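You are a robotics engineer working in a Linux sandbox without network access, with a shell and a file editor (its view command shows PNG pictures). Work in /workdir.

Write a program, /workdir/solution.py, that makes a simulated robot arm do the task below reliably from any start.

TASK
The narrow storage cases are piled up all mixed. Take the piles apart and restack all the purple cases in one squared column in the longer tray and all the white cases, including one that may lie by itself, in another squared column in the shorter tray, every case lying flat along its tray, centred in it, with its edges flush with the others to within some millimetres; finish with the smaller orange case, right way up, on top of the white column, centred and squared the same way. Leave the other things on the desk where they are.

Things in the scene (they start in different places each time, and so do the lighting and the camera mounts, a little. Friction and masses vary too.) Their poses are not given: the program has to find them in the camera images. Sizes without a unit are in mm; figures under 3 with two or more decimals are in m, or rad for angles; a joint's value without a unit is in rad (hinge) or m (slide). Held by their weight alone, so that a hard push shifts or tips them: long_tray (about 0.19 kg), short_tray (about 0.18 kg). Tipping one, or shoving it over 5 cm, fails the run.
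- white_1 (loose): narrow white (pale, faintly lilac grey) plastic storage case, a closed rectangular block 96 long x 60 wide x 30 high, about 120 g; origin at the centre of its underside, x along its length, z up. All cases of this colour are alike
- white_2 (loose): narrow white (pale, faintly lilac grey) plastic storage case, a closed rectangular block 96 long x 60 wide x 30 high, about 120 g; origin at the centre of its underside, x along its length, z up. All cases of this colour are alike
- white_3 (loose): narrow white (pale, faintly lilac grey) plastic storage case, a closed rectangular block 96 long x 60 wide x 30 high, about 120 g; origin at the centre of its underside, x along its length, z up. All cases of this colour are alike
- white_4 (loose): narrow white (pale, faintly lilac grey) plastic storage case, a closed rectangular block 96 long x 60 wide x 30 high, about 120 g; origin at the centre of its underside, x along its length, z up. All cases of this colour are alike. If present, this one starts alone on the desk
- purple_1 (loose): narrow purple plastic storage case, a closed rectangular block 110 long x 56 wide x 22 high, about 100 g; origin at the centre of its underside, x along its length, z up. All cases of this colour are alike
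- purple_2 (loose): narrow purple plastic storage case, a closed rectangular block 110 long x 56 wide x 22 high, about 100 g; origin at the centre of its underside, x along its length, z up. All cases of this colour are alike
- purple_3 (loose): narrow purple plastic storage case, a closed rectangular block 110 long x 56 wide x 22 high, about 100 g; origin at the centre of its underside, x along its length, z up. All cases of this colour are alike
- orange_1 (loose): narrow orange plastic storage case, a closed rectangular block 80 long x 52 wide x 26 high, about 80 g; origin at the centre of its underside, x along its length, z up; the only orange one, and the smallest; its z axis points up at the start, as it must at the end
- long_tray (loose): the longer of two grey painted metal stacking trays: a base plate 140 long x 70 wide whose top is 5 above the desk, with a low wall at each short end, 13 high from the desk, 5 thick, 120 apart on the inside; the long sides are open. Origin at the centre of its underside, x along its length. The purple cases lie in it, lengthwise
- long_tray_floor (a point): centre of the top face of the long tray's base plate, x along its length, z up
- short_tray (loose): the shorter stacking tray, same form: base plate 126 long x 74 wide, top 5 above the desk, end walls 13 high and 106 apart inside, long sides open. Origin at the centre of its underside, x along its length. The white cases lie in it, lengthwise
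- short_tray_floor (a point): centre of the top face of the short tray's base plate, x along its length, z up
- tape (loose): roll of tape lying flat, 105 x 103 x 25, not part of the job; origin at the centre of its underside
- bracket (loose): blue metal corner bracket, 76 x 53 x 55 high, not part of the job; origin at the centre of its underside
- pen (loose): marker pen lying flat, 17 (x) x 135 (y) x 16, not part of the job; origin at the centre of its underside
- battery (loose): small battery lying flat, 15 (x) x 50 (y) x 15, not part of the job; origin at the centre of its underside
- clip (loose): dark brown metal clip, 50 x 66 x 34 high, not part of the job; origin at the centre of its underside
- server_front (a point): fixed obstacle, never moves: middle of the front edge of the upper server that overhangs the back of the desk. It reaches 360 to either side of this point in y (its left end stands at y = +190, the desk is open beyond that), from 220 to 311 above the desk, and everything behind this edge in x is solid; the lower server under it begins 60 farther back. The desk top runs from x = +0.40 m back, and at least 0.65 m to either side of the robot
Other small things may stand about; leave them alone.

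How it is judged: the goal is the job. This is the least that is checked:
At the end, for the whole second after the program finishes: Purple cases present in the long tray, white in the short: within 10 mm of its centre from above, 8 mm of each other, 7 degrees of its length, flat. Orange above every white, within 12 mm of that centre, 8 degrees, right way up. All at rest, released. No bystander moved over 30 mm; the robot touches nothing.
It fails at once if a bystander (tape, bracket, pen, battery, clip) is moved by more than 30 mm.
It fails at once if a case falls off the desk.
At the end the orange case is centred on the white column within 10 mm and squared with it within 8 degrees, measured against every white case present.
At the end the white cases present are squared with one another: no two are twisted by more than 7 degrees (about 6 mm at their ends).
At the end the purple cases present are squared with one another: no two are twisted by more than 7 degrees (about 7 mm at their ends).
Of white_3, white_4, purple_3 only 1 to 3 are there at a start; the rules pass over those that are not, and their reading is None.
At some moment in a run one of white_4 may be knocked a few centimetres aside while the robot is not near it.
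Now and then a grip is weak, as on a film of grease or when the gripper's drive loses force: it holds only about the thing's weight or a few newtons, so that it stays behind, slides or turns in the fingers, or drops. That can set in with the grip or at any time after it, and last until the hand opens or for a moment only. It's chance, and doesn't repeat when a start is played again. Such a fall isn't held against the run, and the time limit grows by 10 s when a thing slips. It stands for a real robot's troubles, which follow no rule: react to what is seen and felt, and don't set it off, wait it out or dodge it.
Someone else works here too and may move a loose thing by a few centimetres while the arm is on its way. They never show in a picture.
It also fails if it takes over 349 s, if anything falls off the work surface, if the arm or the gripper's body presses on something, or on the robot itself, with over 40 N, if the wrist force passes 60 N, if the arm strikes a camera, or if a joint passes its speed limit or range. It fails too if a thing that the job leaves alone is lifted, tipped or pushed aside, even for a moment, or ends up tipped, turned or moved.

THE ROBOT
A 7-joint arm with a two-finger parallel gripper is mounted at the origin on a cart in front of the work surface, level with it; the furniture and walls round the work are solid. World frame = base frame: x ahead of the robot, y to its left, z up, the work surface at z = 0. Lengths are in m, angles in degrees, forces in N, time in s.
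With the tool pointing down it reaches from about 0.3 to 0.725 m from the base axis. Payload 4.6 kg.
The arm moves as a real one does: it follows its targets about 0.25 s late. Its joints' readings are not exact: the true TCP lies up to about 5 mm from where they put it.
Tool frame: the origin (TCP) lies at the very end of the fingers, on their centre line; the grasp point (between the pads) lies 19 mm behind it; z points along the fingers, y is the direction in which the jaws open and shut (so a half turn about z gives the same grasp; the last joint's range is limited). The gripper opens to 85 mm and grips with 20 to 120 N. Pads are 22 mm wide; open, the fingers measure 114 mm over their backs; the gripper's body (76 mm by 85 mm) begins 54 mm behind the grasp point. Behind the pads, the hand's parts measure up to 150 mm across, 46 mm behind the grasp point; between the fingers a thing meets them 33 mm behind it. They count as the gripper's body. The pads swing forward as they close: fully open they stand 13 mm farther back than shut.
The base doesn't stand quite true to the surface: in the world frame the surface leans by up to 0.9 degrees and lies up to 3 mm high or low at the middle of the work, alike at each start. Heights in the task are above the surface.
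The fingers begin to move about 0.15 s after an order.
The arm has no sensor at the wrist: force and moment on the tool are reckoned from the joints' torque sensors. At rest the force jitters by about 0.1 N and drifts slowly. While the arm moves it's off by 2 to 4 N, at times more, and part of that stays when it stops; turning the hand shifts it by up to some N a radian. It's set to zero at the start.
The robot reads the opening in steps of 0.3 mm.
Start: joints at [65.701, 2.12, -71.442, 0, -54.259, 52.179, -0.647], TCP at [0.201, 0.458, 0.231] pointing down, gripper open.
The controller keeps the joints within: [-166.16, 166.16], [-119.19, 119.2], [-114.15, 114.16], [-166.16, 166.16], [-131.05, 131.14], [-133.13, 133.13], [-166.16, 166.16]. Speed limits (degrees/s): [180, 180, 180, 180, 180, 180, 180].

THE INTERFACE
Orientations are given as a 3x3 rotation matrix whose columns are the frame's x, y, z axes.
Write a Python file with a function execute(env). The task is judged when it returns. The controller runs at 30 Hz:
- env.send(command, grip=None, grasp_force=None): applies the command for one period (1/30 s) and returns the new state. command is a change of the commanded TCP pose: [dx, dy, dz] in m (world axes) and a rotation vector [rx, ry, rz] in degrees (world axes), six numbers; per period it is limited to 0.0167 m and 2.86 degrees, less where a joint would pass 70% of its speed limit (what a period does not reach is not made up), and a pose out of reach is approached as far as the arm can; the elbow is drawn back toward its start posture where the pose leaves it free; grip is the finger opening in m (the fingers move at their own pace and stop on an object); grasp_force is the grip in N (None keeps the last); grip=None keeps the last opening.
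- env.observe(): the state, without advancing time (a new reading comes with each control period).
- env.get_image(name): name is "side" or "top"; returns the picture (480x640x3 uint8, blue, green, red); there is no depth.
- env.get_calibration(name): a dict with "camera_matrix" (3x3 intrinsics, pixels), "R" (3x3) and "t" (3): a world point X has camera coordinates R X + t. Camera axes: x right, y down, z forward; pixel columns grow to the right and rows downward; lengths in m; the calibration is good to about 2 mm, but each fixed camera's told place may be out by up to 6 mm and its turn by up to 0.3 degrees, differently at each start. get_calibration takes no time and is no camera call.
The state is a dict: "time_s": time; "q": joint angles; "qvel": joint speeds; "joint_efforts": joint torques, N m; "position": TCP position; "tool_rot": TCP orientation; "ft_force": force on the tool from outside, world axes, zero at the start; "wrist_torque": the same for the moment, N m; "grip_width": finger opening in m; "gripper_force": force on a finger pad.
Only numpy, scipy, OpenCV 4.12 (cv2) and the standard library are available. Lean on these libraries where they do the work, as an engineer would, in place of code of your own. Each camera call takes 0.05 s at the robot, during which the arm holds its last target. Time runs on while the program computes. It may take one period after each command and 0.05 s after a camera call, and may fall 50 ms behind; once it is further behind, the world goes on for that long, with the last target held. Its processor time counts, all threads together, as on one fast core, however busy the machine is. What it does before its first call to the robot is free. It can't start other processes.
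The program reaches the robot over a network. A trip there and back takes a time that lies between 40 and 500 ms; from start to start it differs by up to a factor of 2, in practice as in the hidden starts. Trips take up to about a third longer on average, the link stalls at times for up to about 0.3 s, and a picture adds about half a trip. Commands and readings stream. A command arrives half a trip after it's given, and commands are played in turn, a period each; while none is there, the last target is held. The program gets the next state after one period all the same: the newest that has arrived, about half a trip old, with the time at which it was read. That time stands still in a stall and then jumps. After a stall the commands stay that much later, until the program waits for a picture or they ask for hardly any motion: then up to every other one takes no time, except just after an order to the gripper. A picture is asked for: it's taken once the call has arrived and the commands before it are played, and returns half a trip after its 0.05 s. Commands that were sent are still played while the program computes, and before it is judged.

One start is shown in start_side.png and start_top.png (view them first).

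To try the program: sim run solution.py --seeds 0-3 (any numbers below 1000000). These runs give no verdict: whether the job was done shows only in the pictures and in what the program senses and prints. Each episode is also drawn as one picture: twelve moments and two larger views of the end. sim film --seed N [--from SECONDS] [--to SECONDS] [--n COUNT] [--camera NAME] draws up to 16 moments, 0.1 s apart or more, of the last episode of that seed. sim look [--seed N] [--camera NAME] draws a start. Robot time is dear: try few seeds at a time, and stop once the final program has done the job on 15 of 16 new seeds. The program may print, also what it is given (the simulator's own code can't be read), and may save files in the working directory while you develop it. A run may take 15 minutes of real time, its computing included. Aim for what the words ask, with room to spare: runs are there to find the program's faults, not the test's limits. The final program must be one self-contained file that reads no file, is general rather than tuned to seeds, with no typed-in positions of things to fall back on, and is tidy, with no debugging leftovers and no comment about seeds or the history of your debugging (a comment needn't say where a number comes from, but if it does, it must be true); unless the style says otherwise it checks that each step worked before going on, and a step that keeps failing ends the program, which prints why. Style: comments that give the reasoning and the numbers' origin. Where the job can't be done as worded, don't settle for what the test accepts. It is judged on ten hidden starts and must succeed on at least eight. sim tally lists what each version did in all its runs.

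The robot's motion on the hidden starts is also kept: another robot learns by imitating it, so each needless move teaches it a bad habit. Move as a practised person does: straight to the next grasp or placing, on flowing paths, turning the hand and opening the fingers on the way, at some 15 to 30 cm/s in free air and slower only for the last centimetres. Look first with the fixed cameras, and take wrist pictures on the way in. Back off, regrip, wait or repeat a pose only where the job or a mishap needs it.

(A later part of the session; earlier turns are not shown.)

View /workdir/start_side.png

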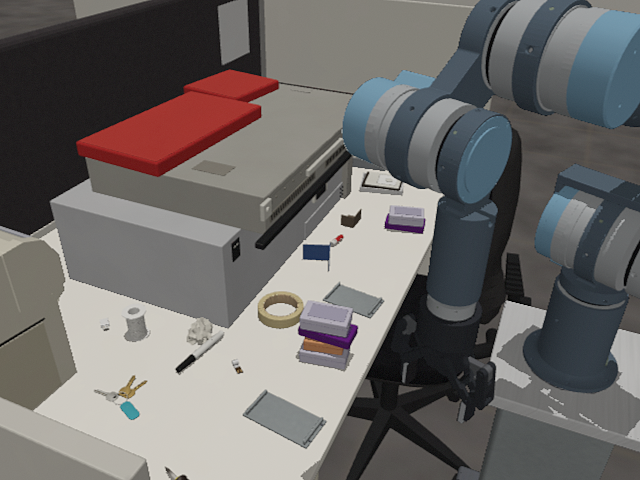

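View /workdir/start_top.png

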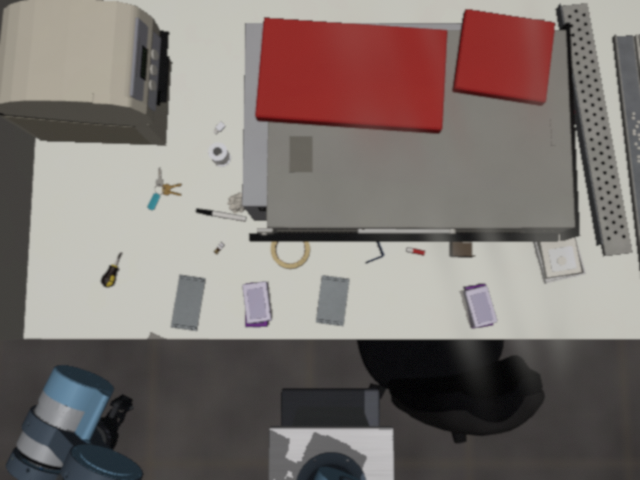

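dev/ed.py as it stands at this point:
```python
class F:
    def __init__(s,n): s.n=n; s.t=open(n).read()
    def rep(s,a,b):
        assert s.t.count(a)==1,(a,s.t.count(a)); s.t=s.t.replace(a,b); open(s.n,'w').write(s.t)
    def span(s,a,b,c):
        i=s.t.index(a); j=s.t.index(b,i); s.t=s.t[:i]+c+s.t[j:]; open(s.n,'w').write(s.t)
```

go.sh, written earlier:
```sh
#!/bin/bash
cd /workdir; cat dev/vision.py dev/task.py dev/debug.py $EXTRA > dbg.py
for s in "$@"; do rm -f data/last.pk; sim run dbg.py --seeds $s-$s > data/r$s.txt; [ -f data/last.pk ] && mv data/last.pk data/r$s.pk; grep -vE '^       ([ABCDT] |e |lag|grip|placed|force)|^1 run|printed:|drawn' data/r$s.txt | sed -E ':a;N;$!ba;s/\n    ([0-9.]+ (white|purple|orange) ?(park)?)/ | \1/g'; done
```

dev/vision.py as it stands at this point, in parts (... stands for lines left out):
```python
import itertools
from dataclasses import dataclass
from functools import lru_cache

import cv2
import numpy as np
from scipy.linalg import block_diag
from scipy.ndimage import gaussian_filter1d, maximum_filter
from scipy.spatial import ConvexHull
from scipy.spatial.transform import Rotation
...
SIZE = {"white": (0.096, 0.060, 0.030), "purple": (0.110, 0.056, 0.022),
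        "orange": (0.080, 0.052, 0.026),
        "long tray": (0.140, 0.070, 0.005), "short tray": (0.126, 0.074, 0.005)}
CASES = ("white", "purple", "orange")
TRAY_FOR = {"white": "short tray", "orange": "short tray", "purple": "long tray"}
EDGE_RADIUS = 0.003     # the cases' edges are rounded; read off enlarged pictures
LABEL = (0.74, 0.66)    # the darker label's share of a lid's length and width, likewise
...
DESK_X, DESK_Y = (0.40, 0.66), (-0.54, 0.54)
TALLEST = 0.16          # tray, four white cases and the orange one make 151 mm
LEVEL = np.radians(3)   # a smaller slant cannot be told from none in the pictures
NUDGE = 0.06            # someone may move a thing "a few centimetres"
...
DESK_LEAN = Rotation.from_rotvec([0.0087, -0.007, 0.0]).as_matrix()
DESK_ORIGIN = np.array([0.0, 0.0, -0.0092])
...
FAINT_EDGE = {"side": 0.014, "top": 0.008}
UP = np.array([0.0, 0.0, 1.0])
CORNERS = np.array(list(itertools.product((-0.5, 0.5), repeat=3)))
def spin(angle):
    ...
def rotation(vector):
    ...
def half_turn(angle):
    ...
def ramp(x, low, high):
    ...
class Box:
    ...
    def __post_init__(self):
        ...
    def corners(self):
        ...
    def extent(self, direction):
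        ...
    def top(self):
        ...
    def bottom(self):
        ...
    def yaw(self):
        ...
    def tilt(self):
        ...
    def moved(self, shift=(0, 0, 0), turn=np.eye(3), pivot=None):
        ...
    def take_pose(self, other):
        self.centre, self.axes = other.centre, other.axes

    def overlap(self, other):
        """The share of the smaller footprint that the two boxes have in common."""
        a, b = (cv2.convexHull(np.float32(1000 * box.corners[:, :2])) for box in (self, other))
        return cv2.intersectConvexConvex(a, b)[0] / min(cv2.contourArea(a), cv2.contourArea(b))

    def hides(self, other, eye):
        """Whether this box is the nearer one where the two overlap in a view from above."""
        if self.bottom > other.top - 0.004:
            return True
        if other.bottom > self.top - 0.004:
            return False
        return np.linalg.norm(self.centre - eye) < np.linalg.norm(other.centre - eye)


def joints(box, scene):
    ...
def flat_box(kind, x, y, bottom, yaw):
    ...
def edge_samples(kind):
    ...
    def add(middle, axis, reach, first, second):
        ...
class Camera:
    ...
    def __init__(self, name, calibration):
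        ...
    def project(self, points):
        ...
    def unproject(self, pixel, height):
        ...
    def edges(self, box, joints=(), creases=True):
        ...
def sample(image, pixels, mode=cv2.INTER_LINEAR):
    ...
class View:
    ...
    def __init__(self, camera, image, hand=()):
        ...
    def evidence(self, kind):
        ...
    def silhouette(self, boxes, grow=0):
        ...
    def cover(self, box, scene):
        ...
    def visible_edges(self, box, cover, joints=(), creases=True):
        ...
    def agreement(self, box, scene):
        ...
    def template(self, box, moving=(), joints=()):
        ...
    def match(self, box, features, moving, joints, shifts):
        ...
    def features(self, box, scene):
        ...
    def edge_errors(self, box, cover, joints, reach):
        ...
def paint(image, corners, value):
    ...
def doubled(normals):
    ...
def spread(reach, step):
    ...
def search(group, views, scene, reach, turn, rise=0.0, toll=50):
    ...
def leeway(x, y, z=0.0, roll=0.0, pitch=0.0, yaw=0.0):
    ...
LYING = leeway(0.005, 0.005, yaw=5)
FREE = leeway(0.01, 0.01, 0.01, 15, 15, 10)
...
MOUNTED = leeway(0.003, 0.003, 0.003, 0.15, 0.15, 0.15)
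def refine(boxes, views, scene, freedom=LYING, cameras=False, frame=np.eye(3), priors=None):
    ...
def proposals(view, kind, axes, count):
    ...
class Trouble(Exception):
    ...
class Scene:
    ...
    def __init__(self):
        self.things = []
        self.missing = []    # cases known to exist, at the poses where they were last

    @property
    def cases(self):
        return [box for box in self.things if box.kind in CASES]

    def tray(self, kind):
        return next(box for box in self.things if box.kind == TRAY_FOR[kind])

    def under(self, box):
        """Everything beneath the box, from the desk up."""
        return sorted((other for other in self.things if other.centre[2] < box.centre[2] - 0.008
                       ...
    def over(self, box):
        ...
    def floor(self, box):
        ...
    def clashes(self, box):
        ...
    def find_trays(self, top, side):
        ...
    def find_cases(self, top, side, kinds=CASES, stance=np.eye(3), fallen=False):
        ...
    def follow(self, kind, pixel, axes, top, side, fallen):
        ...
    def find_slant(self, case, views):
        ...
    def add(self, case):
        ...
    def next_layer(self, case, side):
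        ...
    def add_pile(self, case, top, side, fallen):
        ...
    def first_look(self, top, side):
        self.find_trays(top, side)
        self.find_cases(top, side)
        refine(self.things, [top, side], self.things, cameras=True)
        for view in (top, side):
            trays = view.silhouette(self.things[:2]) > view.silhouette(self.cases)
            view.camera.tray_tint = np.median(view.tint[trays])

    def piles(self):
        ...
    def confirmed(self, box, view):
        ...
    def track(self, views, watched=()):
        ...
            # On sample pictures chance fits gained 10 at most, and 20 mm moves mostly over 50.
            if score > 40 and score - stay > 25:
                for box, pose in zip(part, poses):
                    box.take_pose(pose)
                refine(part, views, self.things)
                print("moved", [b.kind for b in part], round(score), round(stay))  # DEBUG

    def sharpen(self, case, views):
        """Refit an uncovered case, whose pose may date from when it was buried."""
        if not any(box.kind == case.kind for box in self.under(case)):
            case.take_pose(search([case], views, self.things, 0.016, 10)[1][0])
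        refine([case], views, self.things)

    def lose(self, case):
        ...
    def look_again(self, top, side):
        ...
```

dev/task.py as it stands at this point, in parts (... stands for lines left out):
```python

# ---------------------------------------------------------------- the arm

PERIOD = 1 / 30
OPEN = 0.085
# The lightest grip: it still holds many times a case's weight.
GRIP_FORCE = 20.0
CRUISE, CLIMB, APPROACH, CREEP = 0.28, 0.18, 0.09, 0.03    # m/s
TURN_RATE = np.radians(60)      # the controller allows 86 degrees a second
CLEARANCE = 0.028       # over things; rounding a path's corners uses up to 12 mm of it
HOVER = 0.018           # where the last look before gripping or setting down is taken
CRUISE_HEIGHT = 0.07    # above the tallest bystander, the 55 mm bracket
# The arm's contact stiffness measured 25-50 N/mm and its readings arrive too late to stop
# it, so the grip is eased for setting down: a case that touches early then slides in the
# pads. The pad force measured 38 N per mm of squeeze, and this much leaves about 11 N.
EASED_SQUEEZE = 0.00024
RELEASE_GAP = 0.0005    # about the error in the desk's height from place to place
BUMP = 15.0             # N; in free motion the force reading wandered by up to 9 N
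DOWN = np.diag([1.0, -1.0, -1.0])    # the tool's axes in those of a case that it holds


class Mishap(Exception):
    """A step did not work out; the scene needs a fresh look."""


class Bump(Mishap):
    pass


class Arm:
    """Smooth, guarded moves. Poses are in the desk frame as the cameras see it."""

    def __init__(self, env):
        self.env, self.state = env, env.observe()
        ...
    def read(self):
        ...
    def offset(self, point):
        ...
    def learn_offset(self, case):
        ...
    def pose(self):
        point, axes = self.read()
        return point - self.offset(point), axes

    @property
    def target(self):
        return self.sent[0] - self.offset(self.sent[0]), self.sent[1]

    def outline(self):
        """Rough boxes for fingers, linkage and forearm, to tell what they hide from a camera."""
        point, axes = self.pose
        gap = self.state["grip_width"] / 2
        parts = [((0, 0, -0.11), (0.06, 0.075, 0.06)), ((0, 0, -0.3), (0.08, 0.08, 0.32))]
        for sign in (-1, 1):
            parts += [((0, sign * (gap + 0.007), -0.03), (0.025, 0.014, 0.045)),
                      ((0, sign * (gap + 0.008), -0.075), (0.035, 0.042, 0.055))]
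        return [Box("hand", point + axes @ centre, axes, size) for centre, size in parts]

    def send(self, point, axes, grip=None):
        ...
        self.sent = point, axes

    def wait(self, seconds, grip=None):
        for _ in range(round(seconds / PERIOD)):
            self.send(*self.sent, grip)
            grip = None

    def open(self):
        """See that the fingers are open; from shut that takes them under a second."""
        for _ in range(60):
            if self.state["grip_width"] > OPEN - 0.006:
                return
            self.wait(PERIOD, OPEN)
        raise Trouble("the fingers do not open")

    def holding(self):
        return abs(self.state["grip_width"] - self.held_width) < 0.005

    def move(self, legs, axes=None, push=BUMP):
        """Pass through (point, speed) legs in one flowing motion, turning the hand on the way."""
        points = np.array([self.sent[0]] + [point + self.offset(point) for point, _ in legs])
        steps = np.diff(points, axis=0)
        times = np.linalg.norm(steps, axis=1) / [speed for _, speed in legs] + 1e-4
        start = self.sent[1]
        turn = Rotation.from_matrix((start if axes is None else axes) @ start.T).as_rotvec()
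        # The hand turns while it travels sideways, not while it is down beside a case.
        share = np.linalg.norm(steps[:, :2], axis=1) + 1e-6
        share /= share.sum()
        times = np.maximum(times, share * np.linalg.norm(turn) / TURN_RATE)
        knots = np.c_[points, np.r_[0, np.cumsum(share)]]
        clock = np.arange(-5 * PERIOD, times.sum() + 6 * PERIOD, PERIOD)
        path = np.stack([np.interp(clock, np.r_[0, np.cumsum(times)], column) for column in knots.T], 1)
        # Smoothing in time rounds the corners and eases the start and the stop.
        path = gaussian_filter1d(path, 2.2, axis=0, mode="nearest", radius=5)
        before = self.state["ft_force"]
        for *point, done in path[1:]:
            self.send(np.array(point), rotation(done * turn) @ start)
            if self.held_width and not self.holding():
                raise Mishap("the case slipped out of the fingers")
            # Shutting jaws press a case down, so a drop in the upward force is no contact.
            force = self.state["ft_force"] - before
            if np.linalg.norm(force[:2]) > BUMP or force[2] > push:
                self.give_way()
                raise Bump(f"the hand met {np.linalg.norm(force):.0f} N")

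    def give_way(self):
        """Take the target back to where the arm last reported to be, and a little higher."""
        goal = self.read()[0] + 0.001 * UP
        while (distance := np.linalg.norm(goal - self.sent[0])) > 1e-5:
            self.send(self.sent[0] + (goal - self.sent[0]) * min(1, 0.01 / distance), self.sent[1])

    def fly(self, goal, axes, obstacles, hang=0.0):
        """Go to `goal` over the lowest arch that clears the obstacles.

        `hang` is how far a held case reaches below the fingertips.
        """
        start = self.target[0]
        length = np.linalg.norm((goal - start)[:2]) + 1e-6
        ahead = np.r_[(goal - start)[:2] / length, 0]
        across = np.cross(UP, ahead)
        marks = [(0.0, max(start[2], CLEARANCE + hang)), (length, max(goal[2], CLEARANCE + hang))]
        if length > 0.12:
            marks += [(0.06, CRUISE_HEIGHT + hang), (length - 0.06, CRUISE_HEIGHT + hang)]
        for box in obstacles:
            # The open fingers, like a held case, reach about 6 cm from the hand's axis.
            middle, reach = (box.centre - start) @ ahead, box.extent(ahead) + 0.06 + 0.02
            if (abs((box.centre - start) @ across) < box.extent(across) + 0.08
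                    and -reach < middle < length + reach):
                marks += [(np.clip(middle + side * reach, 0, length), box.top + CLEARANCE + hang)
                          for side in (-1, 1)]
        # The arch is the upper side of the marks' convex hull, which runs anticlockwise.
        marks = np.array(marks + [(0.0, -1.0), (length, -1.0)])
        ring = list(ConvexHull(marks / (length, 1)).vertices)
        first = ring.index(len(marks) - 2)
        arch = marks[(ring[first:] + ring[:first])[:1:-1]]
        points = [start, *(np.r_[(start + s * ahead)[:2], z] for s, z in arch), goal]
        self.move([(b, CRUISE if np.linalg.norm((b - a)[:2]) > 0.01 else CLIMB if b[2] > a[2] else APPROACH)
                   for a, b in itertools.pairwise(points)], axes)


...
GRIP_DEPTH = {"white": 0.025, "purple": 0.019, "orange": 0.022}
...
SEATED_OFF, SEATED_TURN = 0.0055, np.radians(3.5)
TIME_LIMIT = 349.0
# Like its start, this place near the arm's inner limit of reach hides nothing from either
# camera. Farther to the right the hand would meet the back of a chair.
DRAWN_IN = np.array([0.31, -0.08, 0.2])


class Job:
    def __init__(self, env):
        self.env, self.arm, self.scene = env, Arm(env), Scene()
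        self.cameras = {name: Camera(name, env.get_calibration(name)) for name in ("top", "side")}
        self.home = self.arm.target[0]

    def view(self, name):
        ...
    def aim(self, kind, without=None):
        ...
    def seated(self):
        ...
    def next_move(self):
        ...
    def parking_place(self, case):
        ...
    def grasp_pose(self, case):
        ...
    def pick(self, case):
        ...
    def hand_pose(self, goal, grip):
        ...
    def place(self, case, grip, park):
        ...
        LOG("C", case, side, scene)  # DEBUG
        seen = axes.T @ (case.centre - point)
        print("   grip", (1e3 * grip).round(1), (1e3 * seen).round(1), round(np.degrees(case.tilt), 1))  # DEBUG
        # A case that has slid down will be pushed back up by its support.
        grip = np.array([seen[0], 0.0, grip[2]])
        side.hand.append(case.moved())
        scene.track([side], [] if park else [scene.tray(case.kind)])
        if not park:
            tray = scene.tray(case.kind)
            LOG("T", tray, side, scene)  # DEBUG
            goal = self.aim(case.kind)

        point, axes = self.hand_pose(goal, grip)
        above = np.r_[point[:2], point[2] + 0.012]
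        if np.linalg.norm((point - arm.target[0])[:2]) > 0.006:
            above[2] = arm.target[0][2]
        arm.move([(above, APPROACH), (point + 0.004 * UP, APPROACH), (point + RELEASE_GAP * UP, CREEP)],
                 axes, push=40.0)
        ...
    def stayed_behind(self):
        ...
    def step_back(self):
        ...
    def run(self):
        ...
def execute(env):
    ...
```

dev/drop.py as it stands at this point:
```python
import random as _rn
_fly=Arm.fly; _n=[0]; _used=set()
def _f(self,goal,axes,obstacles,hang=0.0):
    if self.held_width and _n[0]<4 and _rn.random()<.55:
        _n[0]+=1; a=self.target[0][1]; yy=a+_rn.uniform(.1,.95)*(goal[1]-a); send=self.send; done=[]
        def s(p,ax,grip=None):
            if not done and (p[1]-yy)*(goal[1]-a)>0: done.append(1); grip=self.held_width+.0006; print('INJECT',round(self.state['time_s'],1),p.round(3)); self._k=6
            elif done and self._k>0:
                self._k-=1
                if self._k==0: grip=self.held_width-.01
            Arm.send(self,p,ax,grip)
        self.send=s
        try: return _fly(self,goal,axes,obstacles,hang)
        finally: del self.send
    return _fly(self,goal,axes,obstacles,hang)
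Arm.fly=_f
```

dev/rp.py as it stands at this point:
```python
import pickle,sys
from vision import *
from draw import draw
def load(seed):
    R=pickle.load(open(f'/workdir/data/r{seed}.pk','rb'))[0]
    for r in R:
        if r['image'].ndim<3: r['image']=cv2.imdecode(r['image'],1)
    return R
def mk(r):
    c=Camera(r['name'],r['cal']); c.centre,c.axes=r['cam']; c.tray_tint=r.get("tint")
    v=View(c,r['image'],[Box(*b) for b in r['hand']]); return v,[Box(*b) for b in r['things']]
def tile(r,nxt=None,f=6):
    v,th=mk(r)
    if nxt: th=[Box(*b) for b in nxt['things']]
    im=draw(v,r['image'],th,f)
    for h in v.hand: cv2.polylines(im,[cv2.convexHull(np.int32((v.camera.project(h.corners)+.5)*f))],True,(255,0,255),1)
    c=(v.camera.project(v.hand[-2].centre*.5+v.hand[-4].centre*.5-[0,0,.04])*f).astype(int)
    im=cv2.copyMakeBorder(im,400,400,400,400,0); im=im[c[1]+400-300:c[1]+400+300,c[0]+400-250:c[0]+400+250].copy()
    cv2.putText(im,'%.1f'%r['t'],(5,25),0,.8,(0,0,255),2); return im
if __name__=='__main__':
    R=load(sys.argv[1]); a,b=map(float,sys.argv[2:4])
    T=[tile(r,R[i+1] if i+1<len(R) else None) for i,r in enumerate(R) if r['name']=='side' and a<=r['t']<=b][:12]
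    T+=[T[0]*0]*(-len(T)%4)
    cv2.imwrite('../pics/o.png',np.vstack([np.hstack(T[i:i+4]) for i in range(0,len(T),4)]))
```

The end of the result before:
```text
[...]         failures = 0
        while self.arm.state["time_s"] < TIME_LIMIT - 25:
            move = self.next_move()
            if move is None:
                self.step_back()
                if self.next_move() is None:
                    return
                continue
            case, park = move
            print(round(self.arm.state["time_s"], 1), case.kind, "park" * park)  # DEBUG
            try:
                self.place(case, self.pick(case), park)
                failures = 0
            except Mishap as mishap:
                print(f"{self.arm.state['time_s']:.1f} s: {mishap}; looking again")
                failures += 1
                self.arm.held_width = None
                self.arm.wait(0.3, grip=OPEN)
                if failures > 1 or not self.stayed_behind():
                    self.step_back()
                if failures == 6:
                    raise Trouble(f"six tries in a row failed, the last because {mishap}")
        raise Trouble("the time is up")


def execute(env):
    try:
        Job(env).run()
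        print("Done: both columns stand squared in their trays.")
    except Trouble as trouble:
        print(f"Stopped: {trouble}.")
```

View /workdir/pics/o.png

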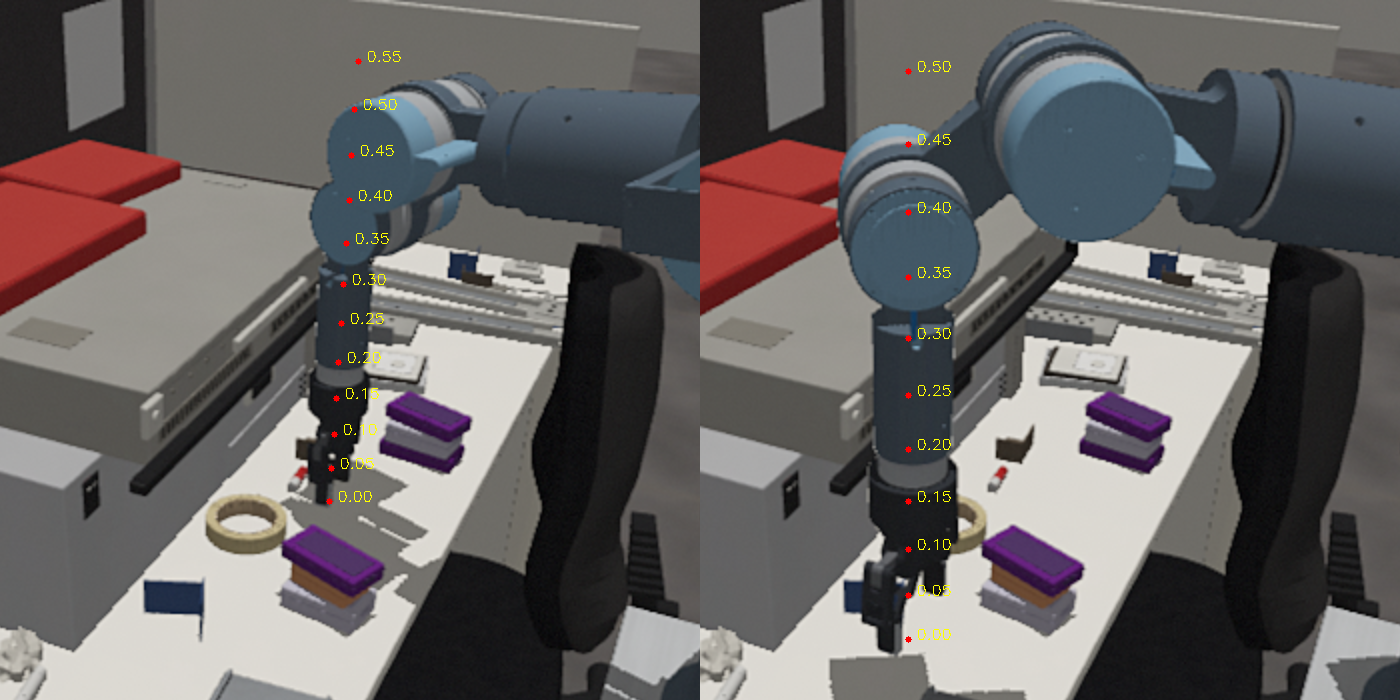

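```bash
cd /workdir/dev; python3 - <<'E'
from ed import F
v=F('vision.py'); t=F('task.py')
v.rep('''    def hides(self, other, eye):''','''    def gap(self, other):
        """A lower bound on the distance to another box (separating axes); negative if they meet."""
        mine, its = self.axes.T, other.axes.T
        crossed = np.cross(mine[:, None], its).reshape(9, 3)
        lengths = np.linalg.norm(crossed, axis=1)
        axes = np.r_[mine, its, crossed[lengths > 0.01] / lengths[lengths > 0.01, None]]
        return np.max(abs(axes @ (other.centre - self.centre)) - self.extent(axes) - other.extent(axes))

    def hides(self, other, eye):''')
t.rep('''class Mishap(Exception):''','''def upright(yaw):
    """The tool's axes when it points down with its jaws across a length at this yaw."""
    return spin(half_turn(yaw)) @ DOWN


def hand_boxes(point, axes, opening):
    """Fingers, linkage, body, forearm and wrist as boxes.

    The hand's sizes are the task's; forearm and wrist were read off pictures.
    """
    half = opening / 2
    # A pad swings on a link; one of 57 mm gives the task's 13 mm between shut and open.
    tip = 0.0567 - np.sqrt(0.057 ** 2 - (half - 0.0055) ** 2)
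    parts = [(0, 0.073, 0.18, 0.076, 0.085), (0, 0.18, 0.345, 0.075, 0.075), (0, 0.345, 0.45, 0.16, 0.16)]
    for sign in (-1, 1):
        parts += [(sign * (half + 0.00725), tip, 0.06, 0.022, 0.0145),
                  (sign * (half + 0.014), tip + 0.038, 0.11, 0.036, 0.038)]
    return [Box("hand", point + axes @ (0, y, -(low + high) / 2), axes, (long, wide, high - low))
            for y, low, high, long, wide in parts]


class Mishap(Exception):''')
t.rep('''class Bump(Mishap):
    pass
''','''class Bump(Mishap):
    """The hand has met something."""
''')
t.span("    def outline(self):","    def send(","")
t.rep('''    def open(self):
        """See that the fingers are open; from shut that takes them under a second."""
        for _ in range(60):
            if self.state["grip_width"] > OPEN - 0.006:
                return
            self.wait(PERIOD, OPEN)
        raise Trouble("the fingers do not open")
''','''    def spread(self, opening):
        """See that the empty fingers stand at this opening; they need under a second."""
        for _ in range(60):
            if abs(self.state["grip_width"] - opening) < 0.002:
                return
            self.wait(PERIOD, opening)
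        raise Trouble("the fingers do not move")
''')
t.rep("def move(self, legs, axes=None, push=BUMP):\n        \"\"\"Pass through (point, speed) legs in one flowing motion, turning the hand on the way.\"\"\"",
'''def move(self, legs, axes=None, opening=None, limit=BUMP):
        """Pass through (point, speed) legs in one flowing motion.

        On the way the hand turns to `axes` and the fingers go to `opening`.
        """''')
t.rep("rotation(done * turn) @ start)","rotation(done * turn) @ start, opening if done > 0.2 else None)")
t.rep("np.linalg.norm(force[:2]) > BUMP or force[2] > push","np.linalg.norm(force[:2]) > max(limit, BUMP) or force[2] > limit")
t.rep('''        """Take the target back to where the arm last reported to be, and a little higher."""
        goal = self.read()[0] + 0.001 * UP
''','''        """Take the target back to where the arm last reported to be."""
        goal = self.read()[0]
''')
t.rep("def fly(self, goal, axes, obstacles, hang=0.0):","def fly(self, goal, axes, obstacles, hang=0.0, opening=None):")
t.rep("how far a held case reaches below the fingertips","how far a held case, or a finger of the tilted hand, reaches below the TCP")
t.rep("for a, b in itertools.pairwise(points)], axes)","for a, b in itertools.pairwise(points)], axes, opening)")
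t.rep("HOVER = 0.018           # where the last look before gripping or setting down is taken\n","")
t.rep("CRUISE, CLIMB, APPROACH, CREEP = 0.28, 0.18, 0.09, 0.03    # m/s","CRUISE, CLIMB, APPROACH, CREEP = 0.28, 0.18, 0.09, 0.03    # m/s\nFEEL = 0.003            # m/s; touching the desk at 4 mm/s gave up to 30 N")
t.t=t.t[:t.t.index("class Job:")]+'''# Fixed things beside the work that a tilted or outstretched arm could meet: the desk, the two
# servers (their front was measured in the top picture, the rest is the task's) and the chair.
FURNITURE = [Box("furniture", np.array(centre), np.eye(3), size) for centre, size in (
    ((0.7, 0.0, -0.05), (0.6, 1.4, 0.1)), ((0.8, -0.15, 0.2655), (0.4, 0.76, 0.091)),
    ((0.86, -0.15, 0.11), (0.4, 0.76, 0.22)), ((0.22, -0.38, 0.2), (0.2, 0.32, 0.5)))]


@dataclass
class Grasp:
    point: np.ndarray
    axes: np.ndarray
    opening: float


class Job:
    def __init__(self, env):
        self.env, self.arm, self.scene = env, Arm(env), Scene()
        self.cameras = {name: Camera(name, env.get_calibration(name)) for name in ("top", "side")}
        self.home = self.arm.target[0]
        self.scene.first_look(self.view("top"), self.view("side"))
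        print([[b.kind[0] for b in p] + [p[0].centre[1].round(2).item()] for p in self.scene.piles()])  # DEBUG
        sites = [box.centre[1] for box in self.scene.things]
        self.row = min(sites), max(sites) + 0.005
        self.lone = [pile[0] for pile in self.scene.piles() if len(pile) == 1]

    def view(self, name):
        image = self.env.get_image(name)
        self.arm.state = self.env.observe()
        view = View(self.cameras[name], image, hand_boxes(*self.arm.pose, self.arm.state["grip_width"]))
        REC(self, name, image, view)  # DEBUG
        return view

    # ------------------------------------------------------------ planning

    def room(self, boxes, ignore):
        """How far the boxes stay from everything but the case `ignore`, up to 1 cm."""
        solids = FURNITURE + [box for box in self.scene.things if box is not ignore]
        for tray in self.scene.trays:
            for sign in (-1, 1):    # the end walls: 5 thick and 13 high, 5 in from the ends
                wall = (sign * (tray.size[0] / 2 - 0.0075), 0, 0.004)
                solids.append(Box("wall", tray.centre + tray.axes @ wall, tray.axes,
                                  (0.005, tray.size[1], 0.013)))
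        low, high = (np.array([bound(box.corners, axis=0) for box in solids]) for bound in (np.min, np.max))
        least = 0.01
        for box in boxes:
            near = ((low < box.corners.max(0) + 0.01) & (high > box.corners.min(0) - 0.01)).all(1)
            least = min([least] + [box.gap(solids[k]) for k in np.flatnonzero(near)])
        return least

    def grasp(self, case):
        """The plainest grasp across the case's width that touches nothing else, or None."""
        if case.tilt > np.radians(50):
            return None
        square = case.axes @ DOWN * ((1, 1, 1) if case.axes[2, 2] > 0 else (1, -1, -1))
        square = square * ((1, 1, 1) if square[0, 0] >= 0 else (-1, -1, 1))
        # The jaws themselves square up a slight slant; for a steeper one the hand leans with it.
        if case.tilt < np.radians(8):
            attitudes = [upright(case.yaw)]
        else:
            level = np.cross(UP, square[:, 1])
            level *= np.sign(level @ square[:, 0]) / np.linalg.norm(level)
            attitudes = [square, np.c_[level, square[:, 1], np.cross(level, square[:, 1])]]
        length, width, height = case.size
        # Positions are good to about 2 mm: take 6 mm of room if there is that much.
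        for margin, axes, along, shallower, opening in itertools.product(
                (0.006, 0.003), attitudes, (0, 0.15, -0.15, 0.3, -0.3), (0, 0.005),
                (OPEN, width + 0.016, width + 0.009)):
            point = (case.centre + along * length * square[:, 0]
                     + (GRIP_DEPTH[case.kind] - shallower - height / 2) * axes[:, 2])
            if self.room(hand_boxes(point, axes, opening) + hand_boxes(point, axes, width)[3::2], case) > margin:
                return Grasp(point, axes, opening)
        return None

    def aim(self, case):
        """Where a case belongs: on its column, along its tray."""
        tray = self.scene.tray(case.kind)
        column = [tray] + [box for box in self.scene.over(tray) if box is not case]
        middle = np.mean([box.centre for box in column], axis=0)
        return flat_box(case.kind, *middle[:2], column[-1].top, tray.yaw)

    def parking_place(self, case):
        """A clear place in the trays' row, with the shortest way there and on to the tray."""
        x = np.mean([tray.centre[0] for tray in self.scene.trays])
        others = [box for box in self.scene.things if box is not case]
        places = []
        for y in np.arange(*self.row, 0.01):
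            room = min(abs(box.centre[1] - y) - box.extent(np.array([0, 1, 0])) for box in others)
            way = abs(y - case.centre[1]) + abs(y - self.scene.tray(case.kind).centre[1])
            # The open hand needs 75 mm to either side; 25 mm more are to spare.
            places.append((-min(room, 0.1), round(way, 2), abs(y - case.centre[1]), y))
        if -min(places)[0] < 0.055:
            raise Trouble(f"there is no room to park the {case.kind} case")
        return flat_box(case.kind, x, min(places)[-1], 0.0, 0.0)

    def waiting(self):
        """The cases that are not yet in their final places."""
        waiting = self.scene.cases
        whites = sum(box.kind == "white" for box in waiting)
        for kind in ("purple", "white"):
            tray = self.scene.tray(kind)
            column = [tray]
            for case in self.scene.over(tray):
                due = "orange" if kind == "white" and len(column) > whites else kind
                middle = np.mean([box.centre for box in column], axis=0)
                if (case.kind != due or np.linalg.norm((case.centre - middle)[:2]) > SEATED_OFF
                        or max(abs(half_turn(case.yaw - tray.yaw)), case.tilt) > SEATED_TURN):
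                    break
                column.append(case)
                waiting.remove(case)
        return waiting

    def choices(self):
        """The moves that would help, best first, as (case, whether it has to be parked)."""
        waiting, hand = self.waiting(), self.arm.target[0]
        # A case is in the way on a tray, or beside it where the fingers come down.
        in_way = {tray: [case for case in waiting if case.gap(
            Box("room", tray.centre, tray.axes, (tray.size[0], 0.11, 2 * TALLEST))) < 0]
            for tray in self.scene.trays}
        moves = []
        for case in waiting:
            park = (any(box is not case for box in in_way[self.scene.tray(case.kind)])
                    or case.kind == "orange" and any(box.kind == "white" for box in waiting))
            astray = case.tilt > LEVEL or any(case in cases for cases in in_way.values())
            if not self.scene.over(case) and (not park or astray or self.scene.under(case)):
                # Parking waits until there is most room. The lone white case waits too: it may
                # be knocked at any time, and every case above it would have to come off again.
                # Otherwise near cases go first, and high ones, which later flights must clear.
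                rank = park - 2 if astray else 2 if case in self.lone else park
                moves.append((rank, np.linalg.norm((case.centre - hand)[:2]) - 2 * case.top, case, park))
        return [move[2:] for move in sorted(moves, key=lambda move: move[:2])]

    # ------------------------------------------------------------ picking and placing

    def pick(self, case, grasp):
        """Grip a case. Returns its pose in the tool's frame."""
        arm, scene = self.arm, self.scene
        hover = GRIP_DEPTH[case.kind] + 0.018
        arm.fly(grasp.point - hover * grasp.axes[:, 2], grasp.axes, scene.things,
                hang=0.06 * abs(grasp.axes[2, 1]), opening=grasp.opening)

        # The last look is from just above, since things may be moved while the arm is on its way.
        side = self.view("side")
        scene.track([side], [case])
        scene.sharpen(case, [side])
        LOG("A", case, side, scene)  # DEBUG
        grasp = self.grasp(case)
        if not grasp or scene.over(case) or not scene.confirmed(case, side):
            raise Mishap(f"the {case.kind} case is not where it was")
        print("   grasp", (1e3 * case.axes.T @ (grasp.point - case.centre)).round(), grasp.opening)  # DEBUG
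        arm.spread(grasp.opening)
        self.descend(grasp.point, grasp.axes, hover, APPROACH, BUMP)
        arm.wait(0.17)    # the arm trails its target; the jaws must not shut before it is there

        width = case.size[1]
        for _ in range(3):
            arm.wait(0.55, grip=width - 0.01)
            side = self.view("side")    # comes back, with a fresh reading, once the jaws have shut
            print("   force", round(arm.state["gripper_force"], 1), arm.state["ft_force"].round(1))  # DEBUG
            if abs(arm.state["grip_width"] - width) > 0.004:
                raise Mishap(f"the jaws shut to {1000 * arm.state['grip_width']:.0f} mm "
                             f"on the {case.kind} case")
            if arm.state["gripper_force"] > 0.7 * GRIP_FORCE:
                break
            print(f"{arm.state['time_s']:.1f} s: the grip feels weak; gripping again")
            arm.wait(0.4, grip=grasp.opening)
        else:
            raise Mishap("the grip stays weak")
        arm.held_width = arm.state["grip_width"]

        # The jaws have centred the case and turned it square, except about their own axis.
        point, axes = arm.pose
        jaw, level = axes[:, 1], case.tilt < LEVEL
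        length = case.axes[:, 0] - jaw * (case.axes[:, 0] @ jaw)
        length *= np.sign(length @ axes[:, 0]) / np.linalg.norm(length)
        case.axes = np.c_[length, jaw, np.cross(length, jaw)] @ DOWN
        case.centre = case.centre + jaw * ((point - case.centre) @ jaw)
        if level:
            scene.sharpen(case, [side], leeway(0.005, 0.005, yaw=1), turn=0)
            LOG("B", case, side, scene)  # DEBUG
            arm.learn_offset(case)
            point = arm.pose[0]
        return Box(case.kind, axes.T @ (case.centre - point) * (1, 0, 1), axes.T @ case.axes)

    def descend(self, point, axes, height, speed, limit):
        """Come in to `point` along the fingers, making any correction on the way down."""
        aside = np.cross(point - self.arm.target[0], axes[:, 2])
        # A few millimetres can be made up while descending; more is done at full height.
        above = point - axes[:, 2] * (height - 0.008 * (np.linalg.norm(aside) < 0.006))
        self.arm.move([(above, APPROACH), (point - 0.004 * axes[:, 2], APPROACH), (point, speed)],
                      axes, limit=limit)

    def place(self, case, held, park):
        """Carry a case, whose pose in the tool's frame is `held`, to its tray or to a free place."""
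        arm, scene = self.arm, self.scene
        # One that hangs askew is levelled on the desk first, where it can upset nothing.
        park = park or held.tilt > np.radians(10)
        goal = self.parking_place(case) if park else self.aim(case)
        hang = held.centre[2] + held.extent(UP)
        # At this height the fingertips would clear the case even if it dropped on the way in.
        hover = case.size[2] + max(0.002, hang - 0.006)
        hang = max(hang, arm.pose[0][2] - case.bottom)
        scene.lose(case)
        axes = upright(goal.yaw)
        arm.fly(goal.centre - axes @ held.centre + hover * UP, axes, scene.things, hang)
        arm.wait(0.17)    # let the arm all but catch up

        # Measure the held case and its column in one picture, so that the camera's errors cancel.
        side = self.view("side")
        point, axes = arm.pose
        arm.wait(PERIOD, grip=case.size[1] - EASED_SQUEEZE)
        # The picture is older than the reading: the arm then trailed about twice as far.
        point = 2 * point - arm.target[0]
        self.measure_held(case, held.moved(point, axes, np.zeros(3)), side)
        LOG("C", case, side, scene)  # DEBUG
        print("   grip", (1e3 * held.centre).round(1), (1e3 * axes.T @ (case.centre - point)).round(1), round(np.degrees(case.tilt), 1))  # DEBUG
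        if not arm.holding() or not scene.confirmed(case, side):
            raise Mishap("the case slipped out of the fingers")
        # Only its place along the jaws is taken: if it has slid down, it will be pushed back up.
        held.centre[0] = (case.centre - point) @ axes[:, 0]
        side.hand.append(case.moved())
        scene.track([side], [] if park else [scene.tray(case.kind)])
        goal = self.parking_place(case) if park and self.room([goal.moved(0.02 * UP)], case) < 0.01 else goal if park else self.aim(case)

        axes = upright(goal.yaw)
        point = goal.centre - axes @ held.centre + RELEASE_GAP * UP
        opening = next((opening for opening in (OPEN, case.size[1] + 0.016)
                        if self.room(hand_boxes(point, axes, opening), case) > 0.005), case.size[1] + 0.007)
        # The eased grip gives way at about 28 N, so only more than that is a mishap.
        self.descend(point, axes, hover, CREEP, 40.0)
        arm.wait(0.1)
        arm.held_width = None
        print("   eased", round(arm.state["gripper_force"], 1))  # DEBUG
        arm.wait(0.35, grip=opening)

        side = self.view("side")
        case.take_pose(goal)
        scene.add(case)
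        scene.track([side], [case])
        seen = case.moved()
        refine([seen], [side], [box for box in scene.things if box is not case], leeway(0.003, 0.002, yaw=2))
        LOG("D", seen, side, scene, case)  # DEBUG
        print("   placed off", (1e3 * (seen.centre - goal.centre)).round(1), round(np.degrees(seen.yaw - goal.yaw), 1), arm.state["ft_force"].round(1))  # DEBUG
        if not scene.confirmed(case, side):
            raise Mishap(f"the {case.kind} case did not come to rest where it was put")
        if not joints(case, scene.things):    # on its like, a case shows too little outline
            arm.learn_offset(seen)

    def measure_held(self, case, expected, side):
        """Fit a held case, which may have slid or turned between the pads."""
        jaw = expected.axes[:, 1]
        case.take_pose(search([expected], [side], self.scene.things, 0.024, 0, toll=300)[1][0])
        # One camera cannot tell depth, but the jaws can: the case lies midway between them.
        sight = case.centre - side.camera.centre
        case.centre = case.centre + sight * ((expected.centre - case.centre) @ jaw) / (sight @ jaw)
        refine([case], [side], self.scene.things, leeway(0.008, 0.001, 0.008, 0.3, 6, 0.5),
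               frame=expected.axes, priors=[expected])

    # ------------------------------------------------------------ after a mishap

    def shoves(self, case):
        """Ways to shift a case with the shut fingertips, as (start, end, whether to press on it)."""
        def level(direction):
            return np.r_[direction[:2], 0] / np.linalg.norm(direction[:2])

        if case.tilt > np.radians(70):
            # It stands on a side or an end: push its top over, toward its underside first,
            # which leaves the lid up.
            for sign in (-1, 1):
                ahead = sign * level(case.axes[:, 2])
                top = np.r_[case.centre[:2], case.top - 0.012]
                yield top - (case.size[2] / 2 + 0.025) * ahead, top + 0.02 * ahead, False
        elif case.tilt < np.radians(8):
            # It lies too close to something: draw it away by its lid, until it can be gripped.
            for distance, (axis, sign) in itertools.product((0.02, 0.035, 0.05),
                                                           itertools.product((1, 0), (-1, 1))):
                ahead = sign * level(case.axes[:, axis])
                there = case.moved(distance * ahead)
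                if (there.centre[0] > DESK_X[0] + 0.03 and self.grasp(there, case)
                        and self.room([there.moved(0.004 * UP)], case) > 0.003):
                    lid = case.centre + 0.016 * ahead + case.size[2] / 2 * UP
                    yield lid, lid + (distance + 0.005) * ahead, True
        # It leans on something: slide it along its length, and it slips down.
        for sign in (1, -1):
            ahead = sign * level(case.axes[:, 0])
            end = case.centre - case.extent(ahead) * ahead - 0.004 * UP
            if case.centre[0] + 0.025 * ahead[0] > DESK_X[0] + 0.03:
                yield end - 0.025 * ahead, end + 0.013 * ahead, False

    def free(self, case):
        """Shift a case that the jaws cannot get at. Returns False if the fingers cannot either."""
        arm = self.arm
        for (start, end, press), turn in itertools.product(self.shoves(case), (0, np.pi / 2)):
            axes = upright(np.arctan2(*(end - start)[1::-1]) + turn)
            if self.room(hand_boxes(start, axes, 0) + hand_boxes(end, axes, 0), case) > 0.003:
                break
        else:
            return False
        print(f"{arm.state['time_s']:.1f} s: the jaws cannot get at the {case.kind} case; shifting it")
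        print("   shove", start.round(3), end.round(3), press)  # DEBUG
        arm.fly(np.r_[start[:2], case.top + 0.02], axes, self.scene.things, opening=0.0)
        arm.spread(0.0)
        if press:
            # The pads' friction is greater than the desk's, so the case follows them.
            arm.move([(start + 0.004 * UP, CREEP)])
            arm.wait(0.5)
            with contextlib.suppress(Bump):
                arm.move([(start - 0.005 * UP, FEEL)], limit=3.0)
            arm.wait(0.3)
            arm.move([(arm.target[0] + end - start, CREEP)], limit=30.0)
        else:
            arm.move([(start, APPROACH / 2)])
            arm.wait(0.2)
            arm.move([(end, APPROACH / 2)])
        arm.wait(0.4)
        self.scene.lose(case)
        return True

    def stayed_behind(self):
        """After a slip, see from where the hand is whether the case just stayed on its pile."""
        scene = self.scene
        if len(scene.missing) != 1:
            return False
        side, case = self.view("side"), scene.missing[0].moved()
        scene.sharpen(case, [side])
        shown, colour, edges = side.agreement(case, scene.things)
        if shown < 0.5 or colour < 0.65 or edges < 0.8 or abs(case.bottom - scene.floor(case)) > 0.003:
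            return False
        scene.add(case)
        return True

    def back_off(self):
        """Let go, and lift the hand clear of wherever a case may have landed."""
        arm = self.arm
        arm.held_width = None
        # Just a little wider, since a neighbour may be close behind a finger.
        arm.wait(PERIOD, grip=min(arm.state["grip_width"] + 0.012, OPEN))
        point, axes = arm.target
        height = max([box.top for box in self.scene.things
                      if np.linalg.norm((box.centre - point)[:2]) < 0.15], default=0) + 0.08
        with contextlib.suppress(Bump):
            arm.move([(point - axes[:, 2] * max(height - point[2], 0.02), CLIMB)])

    def look_again(self):
        """Withdraw the hand from both cameras' views, and look at everything."""
        arm = self.arm
        here, axes = arm.target
        goal = min(self.home, DRAWN_IN, key=lambda point: np.linalg.norm(point - here))
        arm.fly(goal, upright(np.arctan2(axes[1, 0], axes[0, 0])), self.scene.things, opening=OPEN)
        for _ in range(2):    # a case may still have been on the move in the first pictures
            self.scene.look_again(self.view("top"), self.view("side"))
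            print("looked", [[b.kind[0] + str(round(np.degrees(b.tilt)) or "") for b in p] for p in self.scene.piles()], "missing", [b.kind for b in self.scene.missing])  # DEBUG
            if not self.scene.missing:
                return
        raise Trouble(f"a {self.scene.missing[0].kind} case is nowhere to be seen")

    # ------------------------------------------------------------ the whole job

    def advance(self):
        """Make the best move that can be made. Returns whether a case was carried."""
        choices = self.choices()
        for case, park in choices:
            if grasp := self.grasp(case):
                print(round(self.arm.state["time_s"], 1), case.kind, "park" * park)  # DEBUG
                self.place(case, self.pick(case, grasp), park)
                return True
        if not any(self.free(case) for case, _ in choices):
            raise Trouble("none of the remaining cases can be reached")
        return False

    def run(self):
        failures = 0
        while self.arm.state["time_s"] < TIME_LIMIT - 20:
            if not self.waiting():
                self.look_again()    # the columns may have been disturbed since they were built
                if not self.waiting():
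                    return
            try:
                if self.advance():
                    failures = 0
                    continue
                reason = "a case could not be worked free"
            except Mishap as mishap:
                reason = mishap
                print(f"{self.arm.state['time_s']:.1f} s: {mishap}; looking again")
            failures += 1
            self.back_off()
            if failures == 7:
                raise Trouble(f"seven tries in a row failed, the last because {reason}")
            if failures > 1 or not self.stayed_behind():
                self.look_again()
        raise Trouble("the time is up")


def execute(env):
    try:
        Job(env).run()
        print("Done: both columns stand squared in their trays.")
    except (Trouble, Mishap) as trouble:
        print(f"Stopped: {trouble}.")
'''
t.rep("        goal = self.parking_place(case) if park and self.room([goal.moved(0.02 * UP)], case) < 0.01 else goal if park else self.aim(case)\n",
"""        if not park:
            goal = self.aim(case)
        elif self.room(hand_boxes(goal.centre, axes, OPEN), case) < 0.01:
            goal = self.parking_place(case)
""")
t.rep('''    def grasp(self, case):
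        """The plainest grasp across the case's width that touches nothing else, or None."""''','''    def grasp(self, case, itself=None):
        """The plainest grasp across the case's width that touches nothing else, or None.

        If `case` is only imagined at its pose, `itself` is the one on the map.
        """''')
t.rep("            if self.room(hand_boxes(point, axes, opening) + hand_boxes(point, axes, width)[3::2], case) > margin:","""            # Shutting, the pads swing forward, so they need room at both openings.
            if all(self.room(hand_boxes(point, axes, gap), itself or case) > margin for gap in (opening, width)):""")
v.rep("import itertools\n","import contextlib\nimport itertools\n")
v.rep('''    def tray(self, kind):''','''    @property
    def trays(self):
        return [box for box in self.things if box.kind not in CASES]

    def tray(self, kind):''')
v.rep("view.silhouette(self.things[:2])","view.silhouette(self.trays)")
v.span("    def sharpen(","    def lose(",'''    def sharpen(self, case, views, freedom=LYING, turn=10):
        """Refit an uncovered case, whose pose may date from when it was buried."""
        if not joints(case, self.things):
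            case.take_pose(search([case], views, self.things, 0.016, turn)[1][0])
        refine([case], views, self.things, freedom)

''')
E
sed -i 's/|placed|force|eased/|placed|force|eased|grasp/' go.sh;  sed -i 's/_n\[0\]<4/_n[0]<3/; s/def _f(self,goal,axes,obstacles,hang=0.0):/def _f(self,goal,axes,obstacles,hang=0.0,opening=None):/; s/obstacles,hang)/obstacles,hang,opening)/g' drop.py;  sed -i 's/v.hand\[-2\].centre\*.5+v.hand\[-4\].centre\*.5-\[0,0,.04\]/v.hand[-2].centre*.5+v.hand[-4].centre*.5-[0,0,.02]/' rp.py
EXTRA=dev/drop.py ./go.sh 8 9 10
```

```text
seed 8: ran (182.83 s, 22.86 s of it while the program computed)
  peaks (forces smoothed over 0.04 s; joint_speed as a share of its limit): {'wrist_N': 17.19, 'joint_speed': 0.45}; upsets: ['short_tray was moved 16 mm at 16.6 s', 'white_4 knocked at 26.5 s']
    [['l', -0.38], ['s', -0.2], ['p', 'w', 'p', 0.38], ['w', 0.18], ['w', 'o', 'p', 'w', -0.0]] | 0.5 purple 
    INJECT 6.4 [0.457 0.228 0.115]
    7.0 s: the case slipped out of the fingers; looking again
    looked [['l'], ['s'], ['p', 'w'], ['w'], ['w', 'o', 'p', 'w'], ['p90']] missing [] | 9.6 white 
    14.6 s: the grip feels weak; gripping again
    moved ['short tray'] 169 119 | 19.3 purple 
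    INJECT 24.7 [ 0.46  -0.354  0.051]
    25.6 s: the case slipped out of the fingers; looking again
    looked [['l', 'p6'], ['s', 'w'], ['p', 'w'], ['w', 'o'], ['p24'], ['w']] missing [] | 28.8 purple  | 37.2 purple 
    43.3 s: the jaws shut to 46 mm on the purple case; looking again
    moved ['purple'] 354 320
    looked [['l', 'p'], ['s', 'w'], ['p', 'w'], ['w', 'o'], ['p26'], ['w']] missing [] | 46.4 white  | 57.3 purple 
    62.9 s: the jaws shut to 46 mm on the purple case; looking again
    moved ['purple'] 399 364
    looked [['l', 'p'], ['s', 'w', 'w'], ['p'], ['w', 'o'], ['w'], ['p35']] missing [] | 65.9 purple 
    71.4 s: the grip feels weak; gripping again
    72.6 s: the grip feels weak; gripping again | 79.3 white  | 88.9 orange park | 96.0 white  | 102.9 orange 
    111.2 s: the jaws cannot get at the purple case; shifting it
       shove [0.368 0.25  0.017] [0.405 0.258 0.017] False
    looked [['l', 'p', 'p'], ['s', 'w', 'w', 'w', 'w', 'o'], ['p27']] missing []
    120.4 s: the jaws cannot get at the purple case; shifting it
       shove [0.39  0.264 0.014] [0.428 0.269 0.014] False
    looked [['l', 'p', 'p'], ['s', 'w', 'w', 'w', 'w', 'o'], ['p25']] missing [] | 128.7 purple 
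    134.3 s: the jaws shut to 46 mm on the purple case; looking again
    moved ['purple'] 294 259
    looked [['l', 'p', 'p'], ['s', 'w', 'w', 'w', 'w', 'o'], ['p25']] missing [] | 137.4 purple 
    144.0 s: the jaws shut to 46 mm on the purple case; looking again
    moved ['purple'] 314 273
    looked [['l', 'p', 'p'], ['s', 'w', 'w', 'w', 'w', 'o'], ['p26']] missing [] | 147.1 purple 
    153.6 s: the jaws shut to 46 mm on the purple case; looking again
    looked [['l', 'p', 'p'], ['s', 'w', 'w', 'w', 'w', 'o'], ['p77']] missing []
    156.6 s: the jaws cannot get at the purple case; shifting it
       shove [0.497 0.254 0.051] [0.491 0.309 0.051] False
    looked [['l', 'p', 'p'], ['s', 'w', 'w', 'w', 'w', 'o'], ['p']] missing [] | 166.9 purple 
    looked [['l', 'p', 'p', 'p'], ['s', 'w', 'w', 'w', 'w', 'o']] missing []
    Done: both columns stand squared in their trays.
seed 9: ran (85.22 s, 5.02 s of it while the program computed)
  peaks (forces smoothed over 0.04 s; joint_speed as a share of its limit): {'wrist_N': 18.29, 'joint_speed': 0.26}; upsets: ['short_tray was moved 22 mm at 8.2 s', 'white_4 knocked at 44.6 s']
    [['l', -0.18], ['s', -0.38], ['w', 'o', 'p', 0.38], ['p', 'w', 0.2], ['w', 0.0]] | 0.5 purple 
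    moved ['short tray'] 102 54 | 9.8 white  | 18.8 purple  | 27.8 orange park
    INJECT 33.1 [0.481 0.363 0.066]
    33.7 s: the case slipped out of the fingers; looking again | 34.8 orange park
    moved ['orange'] 233 206
    INJECT 38.5 [0.469 0.297 0.072]
    39.5 s: the case slipped out of the fingers; looking again
    looked [['l', 'p', 'p'], ['s', 'w'], ['w'], ['w'], ['o6']] missing [] | 42.5 orange park
    moved ['white'] 264 48
    INJECT 48.1 [0.433 0.243 0.043]
    48.9 s: the case slipped out of the fingers; looking again
    looked [['l', 'p', 'p'], ['s', 'w'], ['w'], ['w'], ['o']] missing [] | 51.7 white  | 61.6 white  | 69.8 orange 
    looked [['l', 'p', 'p'], ['s', 'w', 'w', 'w', 'o']] missing []
    Done: both columns stand squared in their trays.
seed 10: ran (39.38 s, 4.67 s of it while the program computed)
  peaks (forces smoothed over 0.04 s; joint_speed as a share of its limit): {'wrist_N': 16.66, 'joint_speed': 0.28}
    [['l', 0.38], ['s', 0.01], ['w', 0.19], ['w', 'o', 'p', 'w', -0.18], ['p', 'w', 'p', -0.37]] | 0.5 white 
    INJECT 7.2 [ 0.463 -0.149  0.111]
    7.8 s: the case slipped out of the fingers; looking again
    looked [['l'], ['s'], ['w'], ['w', 'o', 'p'], ['p', 'w', 'p'], ['w73']] missing [] | 10.4 purple 
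    INJECT 16.6 [0.474 0.114 0.088]
    17.2 s: the case slipped out of the fingers; looking again
    looked [['l'], ['s'], ['w'], ['w', 'o'], ['p', 'w', 'p'], ['p4'], ['w35']] missing [] | 20.0 purple 
    moved ['purple', 'white', 'purple'] 379 332 | 32.8 orange park
    Stopped: there is no room to park the orange case.
```

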